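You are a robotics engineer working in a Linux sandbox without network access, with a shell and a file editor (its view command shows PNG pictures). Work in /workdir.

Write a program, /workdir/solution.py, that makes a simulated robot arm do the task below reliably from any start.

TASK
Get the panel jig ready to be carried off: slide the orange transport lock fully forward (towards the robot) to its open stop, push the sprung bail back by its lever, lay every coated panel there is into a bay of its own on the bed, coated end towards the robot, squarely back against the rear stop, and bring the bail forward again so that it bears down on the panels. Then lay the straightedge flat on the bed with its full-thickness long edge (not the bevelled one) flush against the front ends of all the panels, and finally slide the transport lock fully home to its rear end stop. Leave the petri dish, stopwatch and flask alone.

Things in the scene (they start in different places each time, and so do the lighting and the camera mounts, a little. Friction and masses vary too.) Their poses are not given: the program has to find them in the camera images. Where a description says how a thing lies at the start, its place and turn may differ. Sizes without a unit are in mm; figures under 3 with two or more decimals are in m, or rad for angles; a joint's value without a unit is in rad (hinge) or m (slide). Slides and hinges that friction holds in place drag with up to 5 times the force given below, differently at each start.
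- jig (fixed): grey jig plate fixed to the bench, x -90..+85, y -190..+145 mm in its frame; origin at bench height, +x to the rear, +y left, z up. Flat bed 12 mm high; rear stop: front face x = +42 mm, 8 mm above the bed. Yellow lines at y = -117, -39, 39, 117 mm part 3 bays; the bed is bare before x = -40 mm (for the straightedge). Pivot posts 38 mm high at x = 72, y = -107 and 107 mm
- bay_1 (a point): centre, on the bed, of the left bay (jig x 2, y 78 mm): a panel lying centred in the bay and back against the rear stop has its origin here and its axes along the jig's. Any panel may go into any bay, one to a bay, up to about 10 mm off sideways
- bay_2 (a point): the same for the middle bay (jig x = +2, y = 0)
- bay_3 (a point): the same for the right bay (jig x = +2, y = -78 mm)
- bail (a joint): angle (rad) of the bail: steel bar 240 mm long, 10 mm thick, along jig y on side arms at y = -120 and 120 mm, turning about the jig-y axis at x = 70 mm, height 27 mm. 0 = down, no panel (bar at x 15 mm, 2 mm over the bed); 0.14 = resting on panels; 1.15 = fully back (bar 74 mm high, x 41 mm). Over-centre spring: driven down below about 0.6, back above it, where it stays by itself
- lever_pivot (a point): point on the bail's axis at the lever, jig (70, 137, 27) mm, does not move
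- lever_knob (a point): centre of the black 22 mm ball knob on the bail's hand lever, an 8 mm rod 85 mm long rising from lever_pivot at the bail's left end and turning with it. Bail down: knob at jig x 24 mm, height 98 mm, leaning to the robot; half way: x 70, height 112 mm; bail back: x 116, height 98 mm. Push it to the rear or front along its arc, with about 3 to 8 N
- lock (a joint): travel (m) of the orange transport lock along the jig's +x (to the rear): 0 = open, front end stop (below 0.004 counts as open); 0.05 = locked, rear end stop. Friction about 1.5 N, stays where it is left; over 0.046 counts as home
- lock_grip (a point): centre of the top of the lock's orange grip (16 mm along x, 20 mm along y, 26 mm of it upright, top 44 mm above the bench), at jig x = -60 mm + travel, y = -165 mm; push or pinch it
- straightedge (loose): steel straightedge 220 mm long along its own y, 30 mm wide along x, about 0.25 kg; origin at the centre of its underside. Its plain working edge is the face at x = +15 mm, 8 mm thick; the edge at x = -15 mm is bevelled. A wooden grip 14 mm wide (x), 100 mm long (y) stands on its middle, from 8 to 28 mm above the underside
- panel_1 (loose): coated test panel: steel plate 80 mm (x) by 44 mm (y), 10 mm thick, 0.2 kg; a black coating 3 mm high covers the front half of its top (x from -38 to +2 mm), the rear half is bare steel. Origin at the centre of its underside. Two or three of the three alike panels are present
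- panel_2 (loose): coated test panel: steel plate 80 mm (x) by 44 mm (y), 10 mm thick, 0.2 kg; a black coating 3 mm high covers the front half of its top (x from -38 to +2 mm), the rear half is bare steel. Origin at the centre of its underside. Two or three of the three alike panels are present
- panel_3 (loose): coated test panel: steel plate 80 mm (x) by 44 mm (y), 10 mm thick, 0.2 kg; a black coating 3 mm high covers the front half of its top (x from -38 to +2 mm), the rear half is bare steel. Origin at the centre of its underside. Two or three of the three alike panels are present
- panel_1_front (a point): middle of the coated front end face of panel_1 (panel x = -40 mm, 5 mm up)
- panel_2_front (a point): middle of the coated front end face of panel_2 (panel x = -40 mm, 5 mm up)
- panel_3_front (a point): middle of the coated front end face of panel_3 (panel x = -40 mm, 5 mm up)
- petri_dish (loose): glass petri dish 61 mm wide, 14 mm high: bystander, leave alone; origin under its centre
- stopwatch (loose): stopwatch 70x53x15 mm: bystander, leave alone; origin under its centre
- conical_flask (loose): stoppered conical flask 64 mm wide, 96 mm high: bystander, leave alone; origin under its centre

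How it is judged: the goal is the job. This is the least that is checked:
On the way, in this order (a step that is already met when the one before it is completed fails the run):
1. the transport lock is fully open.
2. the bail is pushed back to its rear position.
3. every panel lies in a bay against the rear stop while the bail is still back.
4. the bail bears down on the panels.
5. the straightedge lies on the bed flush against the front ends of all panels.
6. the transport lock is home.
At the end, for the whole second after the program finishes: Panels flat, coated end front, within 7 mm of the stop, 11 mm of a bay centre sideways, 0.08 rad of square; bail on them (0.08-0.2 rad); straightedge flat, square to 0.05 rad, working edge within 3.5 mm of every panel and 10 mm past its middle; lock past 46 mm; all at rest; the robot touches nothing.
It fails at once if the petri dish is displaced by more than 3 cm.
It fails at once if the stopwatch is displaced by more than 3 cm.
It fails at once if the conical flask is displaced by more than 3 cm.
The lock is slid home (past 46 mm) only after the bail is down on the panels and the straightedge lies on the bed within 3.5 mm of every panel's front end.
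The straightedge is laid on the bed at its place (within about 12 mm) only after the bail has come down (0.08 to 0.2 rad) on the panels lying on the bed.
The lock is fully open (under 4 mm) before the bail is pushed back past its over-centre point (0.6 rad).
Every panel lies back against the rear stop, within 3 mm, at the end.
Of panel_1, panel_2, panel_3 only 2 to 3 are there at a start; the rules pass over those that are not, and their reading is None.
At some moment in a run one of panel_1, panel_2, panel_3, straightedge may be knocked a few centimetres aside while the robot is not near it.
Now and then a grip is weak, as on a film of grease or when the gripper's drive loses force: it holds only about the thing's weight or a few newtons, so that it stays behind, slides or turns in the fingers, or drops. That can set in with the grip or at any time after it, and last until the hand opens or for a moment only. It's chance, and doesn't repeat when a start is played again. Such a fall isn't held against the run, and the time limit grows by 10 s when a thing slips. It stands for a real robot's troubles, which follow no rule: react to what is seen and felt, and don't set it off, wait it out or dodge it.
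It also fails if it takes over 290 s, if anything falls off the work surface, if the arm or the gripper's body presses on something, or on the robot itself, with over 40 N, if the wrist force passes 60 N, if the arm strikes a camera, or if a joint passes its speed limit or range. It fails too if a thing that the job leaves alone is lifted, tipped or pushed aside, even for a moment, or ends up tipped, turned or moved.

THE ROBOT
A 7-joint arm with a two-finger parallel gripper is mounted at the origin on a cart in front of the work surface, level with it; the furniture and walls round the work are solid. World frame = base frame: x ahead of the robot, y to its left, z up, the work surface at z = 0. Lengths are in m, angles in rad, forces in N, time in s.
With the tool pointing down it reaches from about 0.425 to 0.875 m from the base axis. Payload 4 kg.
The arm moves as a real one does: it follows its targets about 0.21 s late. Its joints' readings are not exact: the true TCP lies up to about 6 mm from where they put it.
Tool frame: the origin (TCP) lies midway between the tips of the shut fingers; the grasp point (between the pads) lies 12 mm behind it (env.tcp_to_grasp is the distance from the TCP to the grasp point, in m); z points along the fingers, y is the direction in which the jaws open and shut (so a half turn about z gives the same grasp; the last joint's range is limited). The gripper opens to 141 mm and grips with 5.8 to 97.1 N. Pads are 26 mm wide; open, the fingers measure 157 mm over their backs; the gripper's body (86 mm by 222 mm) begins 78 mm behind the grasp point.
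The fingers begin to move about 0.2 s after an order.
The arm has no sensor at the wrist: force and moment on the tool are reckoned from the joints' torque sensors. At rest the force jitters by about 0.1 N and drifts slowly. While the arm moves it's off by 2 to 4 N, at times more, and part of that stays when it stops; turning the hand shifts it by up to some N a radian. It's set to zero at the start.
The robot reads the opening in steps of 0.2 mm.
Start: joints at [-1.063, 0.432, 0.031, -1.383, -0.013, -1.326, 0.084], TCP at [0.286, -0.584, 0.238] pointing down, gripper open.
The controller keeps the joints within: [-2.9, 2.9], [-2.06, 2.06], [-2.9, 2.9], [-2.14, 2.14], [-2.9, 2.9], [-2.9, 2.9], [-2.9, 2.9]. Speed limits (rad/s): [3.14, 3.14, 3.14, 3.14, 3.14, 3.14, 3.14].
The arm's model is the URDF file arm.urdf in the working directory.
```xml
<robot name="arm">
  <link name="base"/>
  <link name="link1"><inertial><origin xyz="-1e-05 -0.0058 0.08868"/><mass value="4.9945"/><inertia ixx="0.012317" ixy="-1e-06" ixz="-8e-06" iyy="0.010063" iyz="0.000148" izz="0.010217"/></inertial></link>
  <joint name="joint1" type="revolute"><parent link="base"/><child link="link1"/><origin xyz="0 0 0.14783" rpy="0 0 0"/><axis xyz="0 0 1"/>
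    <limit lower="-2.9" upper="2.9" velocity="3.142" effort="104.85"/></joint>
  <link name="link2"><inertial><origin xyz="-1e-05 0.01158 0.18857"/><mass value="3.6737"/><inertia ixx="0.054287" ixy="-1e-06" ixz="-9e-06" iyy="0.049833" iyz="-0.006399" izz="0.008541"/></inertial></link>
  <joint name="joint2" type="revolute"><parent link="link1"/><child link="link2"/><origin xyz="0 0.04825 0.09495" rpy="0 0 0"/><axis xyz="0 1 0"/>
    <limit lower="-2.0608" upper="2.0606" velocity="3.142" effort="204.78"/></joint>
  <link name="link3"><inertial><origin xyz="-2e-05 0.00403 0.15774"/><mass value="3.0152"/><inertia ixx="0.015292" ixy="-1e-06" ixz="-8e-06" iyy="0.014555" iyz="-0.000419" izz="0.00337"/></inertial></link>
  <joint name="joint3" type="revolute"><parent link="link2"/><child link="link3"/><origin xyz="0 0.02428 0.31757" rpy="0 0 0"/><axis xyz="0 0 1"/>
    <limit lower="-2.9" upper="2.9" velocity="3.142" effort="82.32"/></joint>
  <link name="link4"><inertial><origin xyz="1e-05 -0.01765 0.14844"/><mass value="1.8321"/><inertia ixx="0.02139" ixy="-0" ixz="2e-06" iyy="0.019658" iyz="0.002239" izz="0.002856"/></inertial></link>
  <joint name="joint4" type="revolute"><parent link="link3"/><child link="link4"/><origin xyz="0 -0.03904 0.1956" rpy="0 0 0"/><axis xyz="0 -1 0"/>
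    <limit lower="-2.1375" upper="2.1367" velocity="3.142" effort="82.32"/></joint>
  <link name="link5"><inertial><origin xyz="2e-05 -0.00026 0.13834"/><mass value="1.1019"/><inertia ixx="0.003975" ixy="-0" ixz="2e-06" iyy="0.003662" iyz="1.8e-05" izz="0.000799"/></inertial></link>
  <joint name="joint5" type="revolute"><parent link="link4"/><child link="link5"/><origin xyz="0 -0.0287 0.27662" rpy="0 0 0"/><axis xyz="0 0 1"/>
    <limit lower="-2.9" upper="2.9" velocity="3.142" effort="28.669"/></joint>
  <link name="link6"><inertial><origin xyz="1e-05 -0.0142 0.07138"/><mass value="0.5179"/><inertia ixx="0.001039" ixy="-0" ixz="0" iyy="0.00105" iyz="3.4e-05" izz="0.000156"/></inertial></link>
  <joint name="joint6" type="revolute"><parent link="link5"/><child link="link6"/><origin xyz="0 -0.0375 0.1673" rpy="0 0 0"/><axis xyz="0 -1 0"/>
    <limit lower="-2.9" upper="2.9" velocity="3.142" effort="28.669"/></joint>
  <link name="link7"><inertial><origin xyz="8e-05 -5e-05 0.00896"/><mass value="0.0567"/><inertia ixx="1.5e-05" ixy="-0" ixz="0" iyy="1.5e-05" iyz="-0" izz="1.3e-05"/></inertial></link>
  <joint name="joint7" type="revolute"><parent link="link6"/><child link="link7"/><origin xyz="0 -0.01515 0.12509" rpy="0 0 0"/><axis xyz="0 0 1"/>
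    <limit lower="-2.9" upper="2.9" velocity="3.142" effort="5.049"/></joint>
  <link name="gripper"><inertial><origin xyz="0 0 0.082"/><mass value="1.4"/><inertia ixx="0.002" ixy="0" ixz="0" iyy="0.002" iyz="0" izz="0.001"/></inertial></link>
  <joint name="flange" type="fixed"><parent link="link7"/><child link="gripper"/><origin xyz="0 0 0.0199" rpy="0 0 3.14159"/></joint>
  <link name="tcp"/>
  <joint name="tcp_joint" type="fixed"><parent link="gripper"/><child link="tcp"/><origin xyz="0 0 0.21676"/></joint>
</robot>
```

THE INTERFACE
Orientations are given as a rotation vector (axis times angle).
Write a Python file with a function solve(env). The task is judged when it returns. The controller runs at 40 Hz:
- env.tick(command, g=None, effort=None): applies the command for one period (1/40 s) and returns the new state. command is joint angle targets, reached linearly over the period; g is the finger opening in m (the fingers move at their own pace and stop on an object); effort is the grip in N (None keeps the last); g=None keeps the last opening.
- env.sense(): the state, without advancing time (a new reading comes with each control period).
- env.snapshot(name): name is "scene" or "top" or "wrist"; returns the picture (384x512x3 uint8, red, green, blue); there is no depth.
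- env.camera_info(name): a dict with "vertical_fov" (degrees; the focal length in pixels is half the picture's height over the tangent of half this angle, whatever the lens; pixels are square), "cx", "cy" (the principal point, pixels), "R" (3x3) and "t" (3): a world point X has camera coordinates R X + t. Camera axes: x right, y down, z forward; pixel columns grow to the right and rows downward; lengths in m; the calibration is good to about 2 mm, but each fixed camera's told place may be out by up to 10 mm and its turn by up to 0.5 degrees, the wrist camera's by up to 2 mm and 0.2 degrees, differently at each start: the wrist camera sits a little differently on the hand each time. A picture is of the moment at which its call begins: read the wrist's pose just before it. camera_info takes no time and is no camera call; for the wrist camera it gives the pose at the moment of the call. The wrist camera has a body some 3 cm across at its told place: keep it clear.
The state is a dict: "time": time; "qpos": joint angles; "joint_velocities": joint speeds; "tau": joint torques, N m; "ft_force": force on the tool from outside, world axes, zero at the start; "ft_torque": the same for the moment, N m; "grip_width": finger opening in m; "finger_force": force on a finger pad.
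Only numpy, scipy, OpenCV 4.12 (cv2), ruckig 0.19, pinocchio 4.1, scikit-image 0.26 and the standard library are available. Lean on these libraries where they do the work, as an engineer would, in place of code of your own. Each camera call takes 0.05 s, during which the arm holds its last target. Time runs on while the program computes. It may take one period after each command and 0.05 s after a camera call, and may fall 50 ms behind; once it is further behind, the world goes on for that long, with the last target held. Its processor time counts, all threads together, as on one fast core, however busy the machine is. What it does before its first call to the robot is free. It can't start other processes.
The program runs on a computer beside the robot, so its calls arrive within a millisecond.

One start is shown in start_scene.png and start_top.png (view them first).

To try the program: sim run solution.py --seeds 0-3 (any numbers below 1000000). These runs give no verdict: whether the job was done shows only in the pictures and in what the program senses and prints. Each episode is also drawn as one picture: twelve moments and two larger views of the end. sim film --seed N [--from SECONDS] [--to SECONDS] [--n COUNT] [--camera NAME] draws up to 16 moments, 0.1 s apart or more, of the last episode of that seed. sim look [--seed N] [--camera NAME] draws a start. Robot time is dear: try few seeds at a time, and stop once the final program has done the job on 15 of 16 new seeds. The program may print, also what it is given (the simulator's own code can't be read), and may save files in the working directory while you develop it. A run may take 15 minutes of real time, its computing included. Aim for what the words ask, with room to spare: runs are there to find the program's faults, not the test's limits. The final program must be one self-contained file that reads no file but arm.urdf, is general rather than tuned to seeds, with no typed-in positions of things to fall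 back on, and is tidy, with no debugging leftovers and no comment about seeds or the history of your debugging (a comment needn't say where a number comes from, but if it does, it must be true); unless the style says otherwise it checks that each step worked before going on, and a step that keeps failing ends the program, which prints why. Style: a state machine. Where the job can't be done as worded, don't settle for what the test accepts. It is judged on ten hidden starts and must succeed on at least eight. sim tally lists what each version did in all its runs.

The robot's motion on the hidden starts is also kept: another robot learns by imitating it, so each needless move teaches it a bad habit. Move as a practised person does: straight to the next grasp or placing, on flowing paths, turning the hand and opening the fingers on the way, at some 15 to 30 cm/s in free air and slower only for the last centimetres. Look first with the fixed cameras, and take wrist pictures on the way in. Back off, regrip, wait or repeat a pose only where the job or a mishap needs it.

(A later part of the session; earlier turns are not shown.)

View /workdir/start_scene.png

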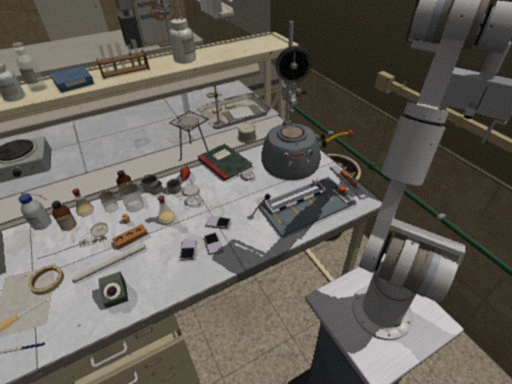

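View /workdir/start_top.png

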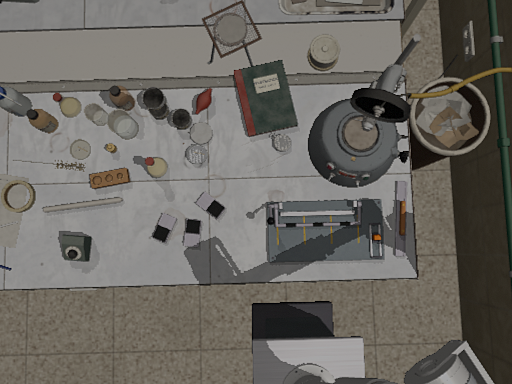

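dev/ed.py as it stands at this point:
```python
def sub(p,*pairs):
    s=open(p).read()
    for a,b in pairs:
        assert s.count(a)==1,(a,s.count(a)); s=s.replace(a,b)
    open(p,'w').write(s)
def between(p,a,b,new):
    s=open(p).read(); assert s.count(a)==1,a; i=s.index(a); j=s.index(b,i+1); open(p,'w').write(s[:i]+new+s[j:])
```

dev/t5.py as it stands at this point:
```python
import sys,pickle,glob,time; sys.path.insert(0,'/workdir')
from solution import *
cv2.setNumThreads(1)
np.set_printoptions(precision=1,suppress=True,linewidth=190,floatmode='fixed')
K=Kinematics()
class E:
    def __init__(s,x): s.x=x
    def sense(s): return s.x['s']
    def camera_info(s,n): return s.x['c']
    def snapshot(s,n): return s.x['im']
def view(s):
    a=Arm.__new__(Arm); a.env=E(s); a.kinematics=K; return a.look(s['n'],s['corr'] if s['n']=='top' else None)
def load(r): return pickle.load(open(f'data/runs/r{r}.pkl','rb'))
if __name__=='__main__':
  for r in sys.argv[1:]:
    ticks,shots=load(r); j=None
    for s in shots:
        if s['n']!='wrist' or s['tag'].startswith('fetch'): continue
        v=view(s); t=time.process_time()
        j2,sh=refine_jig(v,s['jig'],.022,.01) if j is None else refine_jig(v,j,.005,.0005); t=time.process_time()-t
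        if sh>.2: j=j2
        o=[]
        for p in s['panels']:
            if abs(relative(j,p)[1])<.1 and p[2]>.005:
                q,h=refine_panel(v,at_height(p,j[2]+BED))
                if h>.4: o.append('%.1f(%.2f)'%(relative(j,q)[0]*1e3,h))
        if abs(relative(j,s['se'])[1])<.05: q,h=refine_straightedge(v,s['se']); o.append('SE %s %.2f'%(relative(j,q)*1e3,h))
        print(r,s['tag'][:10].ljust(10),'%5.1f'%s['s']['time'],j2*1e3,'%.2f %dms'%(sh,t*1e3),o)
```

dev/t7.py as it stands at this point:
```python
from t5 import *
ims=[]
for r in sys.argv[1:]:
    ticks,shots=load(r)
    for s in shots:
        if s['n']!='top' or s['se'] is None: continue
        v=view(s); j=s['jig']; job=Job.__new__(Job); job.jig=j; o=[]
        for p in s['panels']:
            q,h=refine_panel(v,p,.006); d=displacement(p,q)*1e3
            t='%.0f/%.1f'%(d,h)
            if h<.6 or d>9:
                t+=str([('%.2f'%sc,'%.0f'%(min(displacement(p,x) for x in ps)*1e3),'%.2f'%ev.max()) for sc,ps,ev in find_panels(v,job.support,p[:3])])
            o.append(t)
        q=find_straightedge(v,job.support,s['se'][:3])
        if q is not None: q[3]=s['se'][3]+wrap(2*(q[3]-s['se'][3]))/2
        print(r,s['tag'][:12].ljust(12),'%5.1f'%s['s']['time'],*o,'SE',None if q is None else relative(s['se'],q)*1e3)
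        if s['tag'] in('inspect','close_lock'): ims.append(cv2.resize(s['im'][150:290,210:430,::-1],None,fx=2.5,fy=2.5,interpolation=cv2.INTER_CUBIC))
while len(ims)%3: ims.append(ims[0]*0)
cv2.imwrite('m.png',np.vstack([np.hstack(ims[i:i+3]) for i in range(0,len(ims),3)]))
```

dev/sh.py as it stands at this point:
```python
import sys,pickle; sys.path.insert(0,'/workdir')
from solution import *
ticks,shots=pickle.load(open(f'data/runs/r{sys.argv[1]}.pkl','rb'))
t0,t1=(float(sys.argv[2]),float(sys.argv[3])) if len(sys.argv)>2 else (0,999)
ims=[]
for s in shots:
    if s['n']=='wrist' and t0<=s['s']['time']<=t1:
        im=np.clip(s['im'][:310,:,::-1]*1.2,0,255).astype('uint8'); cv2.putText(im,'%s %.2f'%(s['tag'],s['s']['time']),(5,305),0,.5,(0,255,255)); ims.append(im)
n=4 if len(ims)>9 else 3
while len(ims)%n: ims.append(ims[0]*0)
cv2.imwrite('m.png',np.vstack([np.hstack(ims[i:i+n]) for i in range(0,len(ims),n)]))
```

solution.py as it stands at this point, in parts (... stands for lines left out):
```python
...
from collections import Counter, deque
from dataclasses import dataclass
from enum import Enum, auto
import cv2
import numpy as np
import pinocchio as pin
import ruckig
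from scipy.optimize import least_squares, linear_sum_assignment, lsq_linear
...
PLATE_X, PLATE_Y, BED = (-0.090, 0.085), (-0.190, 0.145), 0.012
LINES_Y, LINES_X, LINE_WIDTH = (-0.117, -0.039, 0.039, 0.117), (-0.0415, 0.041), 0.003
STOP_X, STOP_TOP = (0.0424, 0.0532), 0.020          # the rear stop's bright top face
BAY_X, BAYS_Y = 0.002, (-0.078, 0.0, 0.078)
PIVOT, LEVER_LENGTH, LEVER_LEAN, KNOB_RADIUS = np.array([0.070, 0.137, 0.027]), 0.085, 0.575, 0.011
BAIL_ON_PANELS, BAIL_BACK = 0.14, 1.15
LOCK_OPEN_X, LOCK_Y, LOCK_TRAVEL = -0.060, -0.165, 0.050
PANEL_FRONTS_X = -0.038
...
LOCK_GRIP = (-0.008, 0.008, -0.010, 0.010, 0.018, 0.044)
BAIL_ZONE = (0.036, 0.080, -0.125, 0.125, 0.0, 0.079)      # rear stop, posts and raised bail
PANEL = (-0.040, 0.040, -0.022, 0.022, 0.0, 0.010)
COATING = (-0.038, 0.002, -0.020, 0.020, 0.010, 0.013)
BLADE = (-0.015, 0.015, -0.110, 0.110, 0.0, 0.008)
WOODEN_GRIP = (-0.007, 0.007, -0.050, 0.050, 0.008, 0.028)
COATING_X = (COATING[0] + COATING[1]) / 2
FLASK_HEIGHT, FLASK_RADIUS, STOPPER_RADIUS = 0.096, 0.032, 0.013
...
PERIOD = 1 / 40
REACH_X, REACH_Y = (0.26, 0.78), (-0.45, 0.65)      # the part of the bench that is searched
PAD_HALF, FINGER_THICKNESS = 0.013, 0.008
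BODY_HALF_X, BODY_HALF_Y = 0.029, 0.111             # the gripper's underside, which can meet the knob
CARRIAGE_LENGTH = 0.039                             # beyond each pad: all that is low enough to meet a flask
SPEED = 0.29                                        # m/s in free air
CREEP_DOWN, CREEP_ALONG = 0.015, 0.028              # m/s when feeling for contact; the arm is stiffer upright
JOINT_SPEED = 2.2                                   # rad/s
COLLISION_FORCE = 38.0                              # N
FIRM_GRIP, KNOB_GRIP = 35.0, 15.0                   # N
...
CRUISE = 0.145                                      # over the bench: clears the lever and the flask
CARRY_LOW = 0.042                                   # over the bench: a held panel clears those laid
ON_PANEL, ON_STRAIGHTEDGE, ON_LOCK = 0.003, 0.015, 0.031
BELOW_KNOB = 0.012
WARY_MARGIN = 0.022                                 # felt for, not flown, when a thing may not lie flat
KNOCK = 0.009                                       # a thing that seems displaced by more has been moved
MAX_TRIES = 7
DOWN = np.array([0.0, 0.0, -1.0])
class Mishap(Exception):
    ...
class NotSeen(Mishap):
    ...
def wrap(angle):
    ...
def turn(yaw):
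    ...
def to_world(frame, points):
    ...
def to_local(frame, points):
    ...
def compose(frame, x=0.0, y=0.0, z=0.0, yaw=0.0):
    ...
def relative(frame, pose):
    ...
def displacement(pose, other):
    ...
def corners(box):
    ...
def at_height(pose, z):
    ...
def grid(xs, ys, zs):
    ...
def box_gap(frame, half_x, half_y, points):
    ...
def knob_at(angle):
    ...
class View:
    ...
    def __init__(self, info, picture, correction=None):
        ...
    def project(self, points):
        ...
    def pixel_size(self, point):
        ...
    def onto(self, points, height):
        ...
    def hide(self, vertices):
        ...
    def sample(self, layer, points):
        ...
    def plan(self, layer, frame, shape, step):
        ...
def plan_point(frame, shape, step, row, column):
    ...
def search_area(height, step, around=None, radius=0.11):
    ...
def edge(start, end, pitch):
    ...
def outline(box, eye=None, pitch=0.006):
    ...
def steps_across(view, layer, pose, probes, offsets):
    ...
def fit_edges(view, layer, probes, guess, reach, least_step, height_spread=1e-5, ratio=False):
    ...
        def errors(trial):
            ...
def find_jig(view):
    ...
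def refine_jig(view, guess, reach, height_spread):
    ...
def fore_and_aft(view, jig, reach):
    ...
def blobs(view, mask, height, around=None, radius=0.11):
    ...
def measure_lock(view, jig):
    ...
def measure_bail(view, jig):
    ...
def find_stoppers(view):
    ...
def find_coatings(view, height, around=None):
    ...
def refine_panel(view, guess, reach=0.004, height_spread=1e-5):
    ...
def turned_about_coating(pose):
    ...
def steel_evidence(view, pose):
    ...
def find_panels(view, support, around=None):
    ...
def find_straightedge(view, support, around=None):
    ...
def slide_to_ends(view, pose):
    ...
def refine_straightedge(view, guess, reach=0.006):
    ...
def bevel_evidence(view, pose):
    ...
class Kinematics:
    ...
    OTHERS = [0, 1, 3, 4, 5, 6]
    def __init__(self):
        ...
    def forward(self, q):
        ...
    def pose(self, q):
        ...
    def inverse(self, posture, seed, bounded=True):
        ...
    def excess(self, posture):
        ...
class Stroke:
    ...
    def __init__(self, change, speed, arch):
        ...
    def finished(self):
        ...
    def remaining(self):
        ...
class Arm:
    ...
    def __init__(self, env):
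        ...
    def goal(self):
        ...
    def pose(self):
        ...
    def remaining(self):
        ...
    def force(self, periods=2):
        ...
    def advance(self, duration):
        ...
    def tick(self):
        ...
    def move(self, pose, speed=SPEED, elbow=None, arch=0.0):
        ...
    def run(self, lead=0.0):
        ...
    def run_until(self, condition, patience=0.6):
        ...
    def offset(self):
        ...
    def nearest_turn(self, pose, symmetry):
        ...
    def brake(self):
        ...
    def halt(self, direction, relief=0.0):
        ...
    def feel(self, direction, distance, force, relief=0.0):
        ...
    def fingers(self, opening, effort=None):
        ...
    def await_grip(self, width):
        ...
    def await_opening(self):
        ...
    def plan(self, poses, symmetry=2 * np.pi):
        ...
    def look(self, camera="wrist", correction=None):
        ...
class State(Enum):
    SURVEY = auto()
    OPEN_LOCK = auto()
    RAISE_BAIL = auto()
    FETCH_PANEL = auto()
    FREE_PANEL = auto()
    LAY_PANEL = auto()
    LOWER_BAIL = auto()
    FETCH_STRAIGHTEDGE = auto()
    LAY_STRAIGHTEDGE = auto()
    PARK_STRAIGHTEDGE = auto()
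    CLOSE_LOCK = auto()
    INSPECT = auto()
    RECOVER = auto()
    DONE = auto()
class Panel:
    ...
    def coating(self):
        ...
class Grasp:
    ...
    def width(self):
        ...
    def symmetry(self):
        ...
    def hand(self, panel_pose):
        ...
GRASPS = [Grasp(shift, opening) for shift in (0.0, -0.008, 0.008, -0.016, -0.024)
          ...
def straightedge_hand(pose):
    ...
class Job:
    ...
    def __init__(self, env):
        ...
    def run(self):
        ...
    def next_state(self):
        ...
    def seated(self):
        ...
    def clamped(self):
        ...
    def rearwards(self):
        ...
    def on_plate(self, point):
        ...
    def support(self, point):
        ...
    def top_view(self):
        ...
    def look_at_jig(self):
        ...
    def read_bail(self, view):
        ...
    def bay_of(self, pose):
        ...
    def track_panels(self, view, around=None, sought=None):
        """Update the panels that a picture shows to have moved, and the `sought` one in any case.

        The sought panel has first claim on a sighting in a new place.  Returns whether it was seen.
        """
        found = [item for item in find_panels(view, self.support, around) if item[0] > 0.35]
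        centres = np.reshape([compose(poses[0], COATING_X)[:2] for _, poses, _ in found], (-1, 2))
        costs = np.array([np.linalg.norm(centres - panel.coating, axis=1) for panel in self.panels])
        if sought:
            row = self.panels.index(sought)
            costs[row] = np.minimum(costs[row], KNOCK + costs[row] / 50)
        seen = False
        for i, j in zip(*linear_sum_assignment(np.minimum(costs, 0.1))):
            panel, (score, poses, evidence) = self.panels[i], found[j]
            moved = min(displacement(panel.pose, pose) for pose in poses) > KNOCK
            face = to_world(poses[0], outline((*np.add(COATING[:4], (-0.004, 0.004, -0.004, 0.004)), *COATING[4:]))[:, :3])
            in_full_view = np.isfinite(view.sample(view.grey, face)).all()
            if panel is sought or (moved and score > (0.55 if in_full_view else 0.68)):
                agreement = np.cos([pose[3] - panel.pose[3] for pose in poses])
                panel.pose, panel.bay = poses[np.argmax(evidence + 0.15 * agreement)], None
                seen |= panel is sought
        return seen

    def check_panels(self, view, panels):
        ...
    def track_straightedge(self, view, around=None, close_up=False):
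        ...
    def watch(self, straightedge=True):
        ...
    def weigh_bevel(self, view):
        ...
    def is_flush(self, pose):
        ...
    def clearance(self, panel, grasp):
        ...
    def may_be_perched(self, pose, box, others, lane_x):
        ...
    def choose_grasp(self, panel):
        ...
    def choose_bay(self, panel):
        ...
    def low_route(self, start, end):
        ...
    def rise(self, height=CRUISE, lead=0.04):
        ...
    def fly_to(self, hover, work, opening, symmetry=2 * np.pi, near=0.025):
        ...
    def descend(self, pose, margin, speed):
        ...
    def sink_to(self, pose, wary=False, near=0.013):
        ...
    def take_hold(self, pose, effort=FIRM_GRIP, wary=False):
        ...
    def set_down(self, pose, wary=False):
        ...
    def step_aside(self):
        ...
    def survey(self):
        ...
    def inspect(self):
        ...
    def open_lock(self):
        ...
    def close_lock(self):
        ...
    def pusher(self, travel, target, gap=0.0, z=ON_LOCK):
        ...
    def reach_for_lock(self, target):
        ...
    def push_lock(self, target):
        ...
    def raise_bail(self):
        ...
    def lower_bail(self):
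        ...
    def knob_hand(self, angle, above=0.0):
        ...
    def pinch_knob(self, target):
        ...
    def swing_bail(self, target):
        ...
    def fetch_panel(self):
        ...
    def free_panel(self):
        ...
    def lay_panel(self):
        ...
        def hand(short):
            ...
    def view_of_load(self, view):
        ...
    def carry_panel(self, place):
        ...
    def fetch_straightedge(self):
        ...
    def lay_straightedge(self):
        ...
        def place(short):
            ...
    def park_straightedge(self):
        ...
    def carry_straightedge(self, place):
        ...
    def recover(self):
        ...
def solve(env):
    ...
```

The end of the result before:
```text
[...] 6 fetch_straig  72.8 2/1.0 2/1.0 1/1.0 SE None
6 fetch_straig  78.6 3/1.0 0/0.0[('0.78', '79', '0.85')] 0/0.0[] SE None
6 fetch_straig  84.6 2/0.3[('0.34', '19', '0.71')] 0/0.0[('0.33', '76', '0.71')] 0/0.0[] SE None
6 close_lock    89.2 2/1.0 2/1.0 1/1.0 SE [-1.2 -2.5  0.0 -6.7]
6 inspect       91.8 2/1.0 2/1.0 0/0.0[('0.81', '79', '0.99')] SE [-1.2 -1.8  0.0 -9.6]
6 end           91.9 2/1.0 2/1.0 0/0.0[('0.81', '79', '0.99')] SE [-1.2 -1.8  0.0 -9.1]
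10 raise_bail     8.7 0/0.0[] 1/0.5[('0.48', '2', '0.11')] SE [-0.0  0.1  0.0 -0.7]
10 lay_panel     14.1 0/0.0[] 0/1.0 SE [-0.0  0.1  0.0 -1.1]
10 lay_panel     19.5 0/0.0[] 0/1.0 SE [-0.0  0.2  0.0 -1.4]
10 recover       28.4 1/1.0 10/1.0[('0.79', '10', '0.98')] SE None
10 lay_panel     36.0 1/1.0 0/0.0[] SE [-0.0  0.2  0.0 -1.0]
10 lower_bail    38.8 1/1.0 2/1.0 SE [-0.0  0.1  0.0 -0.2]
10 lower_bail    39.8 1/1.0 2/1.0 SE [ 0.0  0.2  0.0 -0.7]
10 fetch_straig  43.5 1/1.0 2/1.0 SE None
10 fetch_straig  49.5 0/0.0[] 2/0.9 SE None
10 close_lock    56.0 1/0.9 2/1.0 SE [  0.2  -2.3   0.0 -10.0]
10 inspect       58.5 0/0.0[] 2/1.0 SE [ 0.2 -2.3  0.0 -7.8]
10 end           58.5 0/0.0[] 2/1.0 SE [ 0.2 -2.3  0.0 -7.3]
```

```bash
cd /workdir && python - <<'E'
import sys; sys.path.insert(0,'dev')
from ed import *
P='solution.py'
between(P,"            face = to_world(poses[0], outline((*np.add","            if panel is sought or (moved","""            rim = to_world(poses[0], outline(COATING)[:, :3] + 0.005 * outline(COATING)[:, 3:])
            in_full_view = np.isfinite(view.sample(view.grey, rim)).all()
""")
E
cat > dev/t11.py <<'E'
from t5 import *
for r in sys.argv[1:]:
    ticks,shots=load(r)
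    for s in shots:
        if s['n']!='top' or s['se'] is None: continue
        job=Job.__new__(Job); job.jig=s['jig']; job.panels=[Panel(p.copy(),0) for p in s['panels']]
        job.check_panels(view(s),job.panels)
        mv=[(i,round(displacement(p.pose,q)*1e3)) for i,(p,q) in enumerate(zip(job.panels,s['panels'])) if p.bay is None]
        if mv: print(r,s['tag'],s['s']['time'],mv)
E
python dev/t11.py 0 1 2 3 4 5 6 8 10 11 12 14 20 27 35
```

```text
0 raise_bail 9.4917 [(1, 11), (2, 11)]
2 fetch_straightedge 59.7583 [(0, 11)]
2 raise_bail 68.85 [(2, 44)]
6 lay_panel 27.05 [(1, 63)]
8 recover 28.85 [(1, 45)]
10 recover 28.375 [(1, 10)]
12 raise_bail 83.3083 [(2, 75)]
```

```bash
cd /workdir && python dev/t7.py 2 0 | cut -c1-220; python - <<'E'
import sys; sys.path.insert(0,'dev')
from t5 import *
t,sh=load(2)
ims=[]
for s in sh:
    if s['n']=='top' and 50<s['s']['time']<70:
        v=view(s); im=s['im'][...,::-1].copy(); im[v.clear<1]=(im[v.clear<1]*.6+(0,0,60)).astype('uint8')
        for p in s['panels']: cv2.polylines(im,[v.project(to_world(p,corners(COATING))).round().astype(np.int32)],True,(0,255,0))
        ims.append(cv2.resize(im[120:320,190:450],None,fx=2,fy=2)); print(s['tag'],s['s']['time'])
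while len(ims)%3: ims.append(ims[0]*0)
cv2.imwrite('m.png',np.vstack([np.hstack(ims[i:i+3]) for i in range(0,len(ims),3)]))
E
```

View /workdir/m.png

```text
2 raise_bail     8.6 1/0.9 1/0.7 0/0.9 SE [  1.0   1.7   1.8 -35.5]
2 lay_panel     21.3 0/0.0[] 1/0.7 0/0.9 SE [  0.6   1.6   0.9 -46.0]
2 lay_panel     29.4 0/0.0[('0.21', '93', '1.00')] 0/0.0[] 1/0.9 SE [  0.8   1.8   1.5 -44.3]
2 lay_panel     36.8 2/0.9 0/0.0[('0.87', '75', '0.66')] 0/0.0[] SE [  0.6   1.8   1.9 -56.0]
2 lower_bail    39.6 3/1.0 4/0.9 7/0.6 SE [  1.0   1.7   2.3 -26.8]
2 lower_bail    40.6 1/1.0 3/1.0 6/0.8 SE [  1.1   1.8   2.3 -31.7]
2 fetch_straig  44.2 3/0.9 4/0.9 3/0.9 SE None
2 close_lock    50.5 3/0.9 3/0.9 3/0.9 SE [-3.4 -3.3 -1.7 -7.0]
2 inspect       53.1 0/0.0[('0.86', '76', '1.00')] 4/0.9 3/0.9 SE [-3.4 -3.3 -1.7 -7.1]
2 fetch_straig  59.8 11/0.9[('0.82', '11', '0.35')] 0/0.0[('0.82', '75', '0.34')] 0/0.0[('0.30', '78', '0.60')] SE None
2 raise_bail    68.8 0/1.0 4/0.9 10/0.3[('0.82', '44', '0.91')] SE [31.5 25.7  2.2  1.7]
2 lower_bail    73.7 3/1.0 4/0.9 3/0.9 SE [31.5 25.7  0.5 10.0]
2 lower_bail    74.7 1/1.0 2/1.0 3/0.9 SE [31.3 25.7  0.5 14.6]
2 fetch_straig  79.4 4/0.9 4/0.9 3/0.9 SE None
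2 close_lock    87.0 4/0.9 4/0.9 4/0.9 SE [ -4.0  -3.2  -1.8 -13.4]
2 inspect       89.6 0/0.0[('0.84', '78', '1.00')] 4/0.9 4/0.9 SE [ -4.0  -3.2  -1.8 -13.3]
2 end           89.7 0/0.0[('0.84', '78', '1.00')] 3/0.9 4/0.9 SE [ -4.0  -3.2  -1.8 -13.2]
0 raise_bail     9.5 0/0.0[] 10/1.0[('0.96', '11', '0.38')] 11/1.0[('0.92', '11', '0.77')] SE [-5.2  9.3 -1.0 -3.8]
0 lay_panel     16.1 0/0.0[] 0/1.0 0/1.0 SE [-0.0  1.3 -0.0 -1.2]
0 lay_panel     23.8 0/0.0[] 0/0.0[] 0/1.0 SE [-0.1  0.2 -0.2 -1.8]
0 lay_panel     30.9 2/1.0 0/0.0[('0.94', '78', '0.66')] 0/0.0[] SE [-0.1  0.3 -0.1 -2.1]
0 lower_bail    34.7 2/1.0 3/1.0 2/0.8 SE [-0.0  1.5 -0.2 -0.3]
0 fetch_straig  38.3 3/1.0 4/1.0 2/1.0 SE [  -98.6  -155.8     0.0 -1227.5]
0 inspect       47.6 3/0.4[('0.91', '79', '0.99')] 4/1.0 2/1.0 SE [ -3.6  -4.9   0.3 -14.9]
0 end           48.1 3/0.8 4/1.0 2/1.0 SE [-3.5 -3.8  0.3 -8.1]
close_lock 50.4833
inspect 53.1333
fetch_straightedge 59.7583
raise_bail 68.85
```

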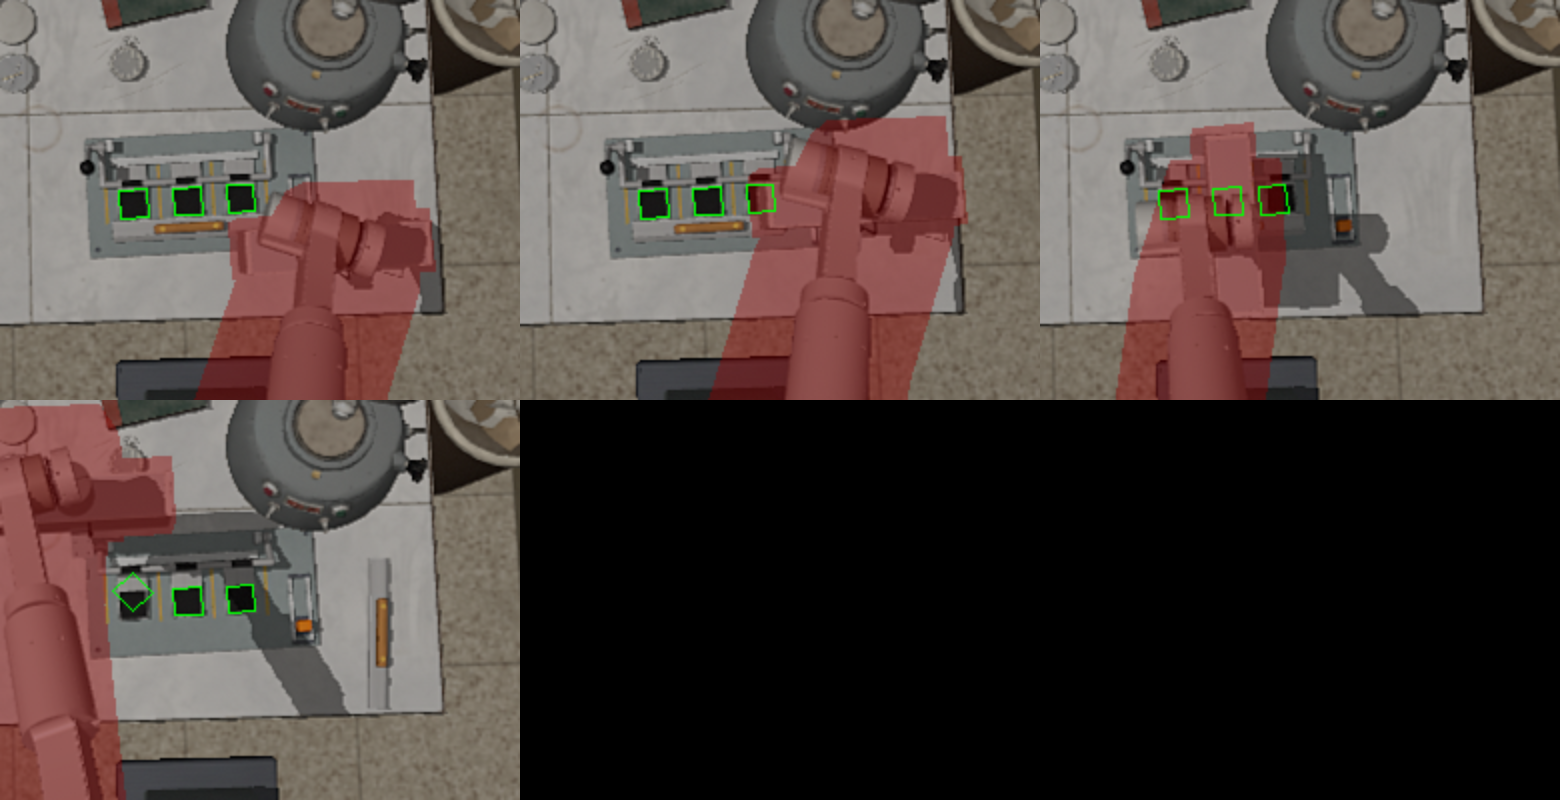

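```bash
cd /workdir && python - <<'E'
import sys; sys.path.insert(0,'dev')
from ed import *
P='solution.py'
between(P,"            moved = min(displacement(panel.pose, pose) for pose in poses) > KNOCK","                agreement =","""            moved = min(displacement(panel.pose, pose) for pose in poses) > KNOCK
            in_full_view = np.isfinite(view.sample(view.grey, to_world(poses[0], outline(COATING)[:, :3]))).all()
            if panel is sought or (moved and in_full_view and score > 0.55):
""")
E
python dev/t11.py 0 1 2 3 4 5 6 8 10 11 12 14 20 27 35; python -m pyflakes solution.py 2>&1 | head; awk 'length>116{print FILENAME":"FNR": "length}' solution.py
python - <<'E'
import re
s=open('/workdir/solution.py').read()
for n in sorted(set(re.findall(r'\b[A-Z][A-Z_]{2,}\b',s)))+re.findall(r'def (\w+)',s):
    if len(re.findall(r'\b'+n+r'\b',s))<2: print(n,end=' ')
E
```

```text
0 raise_bail 9.4917 [(1, 11), (2, 11)]
2 raise_bail 68.85 [(2, 44)]
6 lay_panel 27.05 [(1, 63)]
8 recover 28.85 [(1, 45)]
10 recover 28.375 [(1, 10)]
12 raise_bail 83.3083 [(2, 75)]
solution.py:1190: 118
solution.py:1206: 119
BORDER_REPLICATE CHAIN_APPROX_SIMPLE LOCAL_WORLD_ALIGNED MORPH_TOPHAT RETR_EXTERNAL TM_CCOEFF_NORMED WARP_INVERSE_MAP survey inspect open_lock close_lock raise_bail lower_bail fetch_panel free_panel lay_panel fetch_straightedge lay_straightedge park_straightedge recover
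```

```bash
cd /workdir && python dev/t5.py 35 27 20 14 11 10 | grep -e lay_str -e lower -e close | cut -c1-200; python dev/sh.py 35 30 50
```

View /workdir/m.png

```text
35 lower_bail  30.8 [425.2 -14.7  -2.3 112.4] 0.15 104ms []
35 lower_bail  33.2 [424.6 -14.1  -2.1 103.3] 0.75 82ms ['1.3(0.76)', '1.2(0.44)']
35 lay_straig  38.2 [424.1 -10.9  -1.7 101.3] 0.70 76ms ['1.4(0.88)', '1.4(0.69)']
35 lay_straig  40.8 [425.0 -10.9  -0.9 102.6] 0.90 82ms ['1.4(0.81)', '1.6(0.94)', 'SE [-53.1  -2.6  11.2   0.6] 0.88']
35 close_lock  42.1 [421.6 -12.1  -1.6 100.8] 0.76 88ms ['2.1(0.79)', '2.3(0.97)', 'SE [-53.9  -1.2  12.7   0.5] 0.56']
27 lower_bail  32.5 [498.0 118.0  -1.9 -93.5] 0.15 50ms []
27 lower_bail  34.9 [ 497.9  118.9   -1.4 -102.0] 0.75 51ms ['1.1(0.88)']
27 lay_straig  40.2 [ 495.4  121.7   -2.6 -104.7] 0.65 59ms ['1.2(0.69)', '1.4(0.78)']
27 lay_straig  42.7 [ 496.0  121.8   -2.2 -102.4] 0.85 63ms ['1.3(0.86)', '1.5(1.00)', 'SE [-53.6  -0.8  11.7  -2.1] 0.55']
27 close_lock  44.3 [ 495.3  120.2   -2.5 -104.2] 0.75 53ms ['1.7(0.82)', '1.7(1.00)', 'SE [-53.6  -0.1  12.3  37.7] 0.51']
20 lower_bail  24.5 [462.1 -24.7  -0.7 -65.1] 0.00 27ms []
20 lower_bail  27.0 [462.6 -25.0  -0.4 -64.3] 0.75 71ms ['1.6(0.44)']
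20 lay_straig  31.9 [461.5 -23.3  -0.3 -68.7] 0.65 76ms ['2.1(0.62)']
20 lay_straig  34.4 [462.2 -23.6  -0.0 -66.4] 0.90 85ms ['2.1(1.00)', 'SE [-52.8  -0.9  11.6   2.0] 0.91']
20 close_lock  35.7 [459.6 -23.3  -0.5 -69.7] 0.70 71ms ['2.4(0.97)', 'SE [-52.7  -0.5  12.5  40.5] 0.51']
14 lower_bail  25.3 [470.9  46.8  -1.3  -4.5] 0.17 67ms []
14 lower_bail  27.7 [470.2  47.2  -1.1  -8.7] 0.71 67ms []
14 lay_straig  32.6 [469.3  49.6  -1.1 -10.0] 0.70 77ms ['1.8(0.84)']
14 lay_straig  35.1 [470.1  49.4  -0.5  -8.6] 0.80 85ms ['2.2(1.00)', 'SE [-53.3   0.3  11.4  -1.8] 0.45']
14 close_lock  36.5 [467.6  48.5  -0.9 -11.5] 0.70 84ms ['2.1(0.75)', 'SE [-53.1   0.6  12.4  34.0] 0.40']
14 close_lock  40.3 [467.6  48.6  -1.0 -11.6] 0.70 75ms ['2.1(0.75)', 'SE [-54.0  -8.9  12.2   2.2] 0.55']
11 lower_bail  29.1 [459.7 -38.4   0.1 -24.3] 0.15 66ms []
11 lower_bail  31.5 [456.7 -39.0   0.1 -33.2] 0.71 52ms []
11 lay_straig  40.4 [456.7 -34.1  -0.5 -53.9] 0.60 72ms ['1.9(0.50)']
11 lay_straig  46.3 [457.4 -35.3  -0.6 -39.3] 0.45 62ms ['2.4(0.75)', 'SE [-61.9   0.9  12.8  -2.3] 0.57']
11 lay_straig  49.5 [457.9 -35.0   0.1 -37.0] 0.85 74ms ['2.2(0.78)', 'SE [-52.5  -0.8  12.1   1.9] 0.55']
11 close_lock  50.7 [451.3 -37.2  -3.8 -24.9] 0.73 52ms ['2.6(0.53)', 'SE [-49.4  -0.5  15.9 -10.0] 0.49']
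10 lower_bail  37.8 [501.2 125.3  -2.6 -39.2] 0.17 80ms []
10 lower_bail  40.2 [500.8 125.7  -2.4 -40.7] 0.75 70ms []
10 lay_straig  45.5 [501.6 127.4  -2.7 -40.7] 0.68 59ms ['1.6(0.69)']
10 lay_straig  50.6 [502.2 127.1  -2.6 -40.7] 0.85 56ms ['2.1(0.91)', 'SE [-66.6 -23.8  11.7  69.8] 0.70']
10 lay_straig  54.0 [502.7 126.8  -2.5 -40.7] 0.90 55ms ['1.7(1.00)', 'SE [-53.1   2.1  11.8   2.3] 0.97']
10 close_lock  55.4 [498.2 127.2  -2.6 -42.7] 0.75 53ms ['2.0(0.75)', 'SE [-54.0   2.5  12.1  -1.2] 0.55']
```

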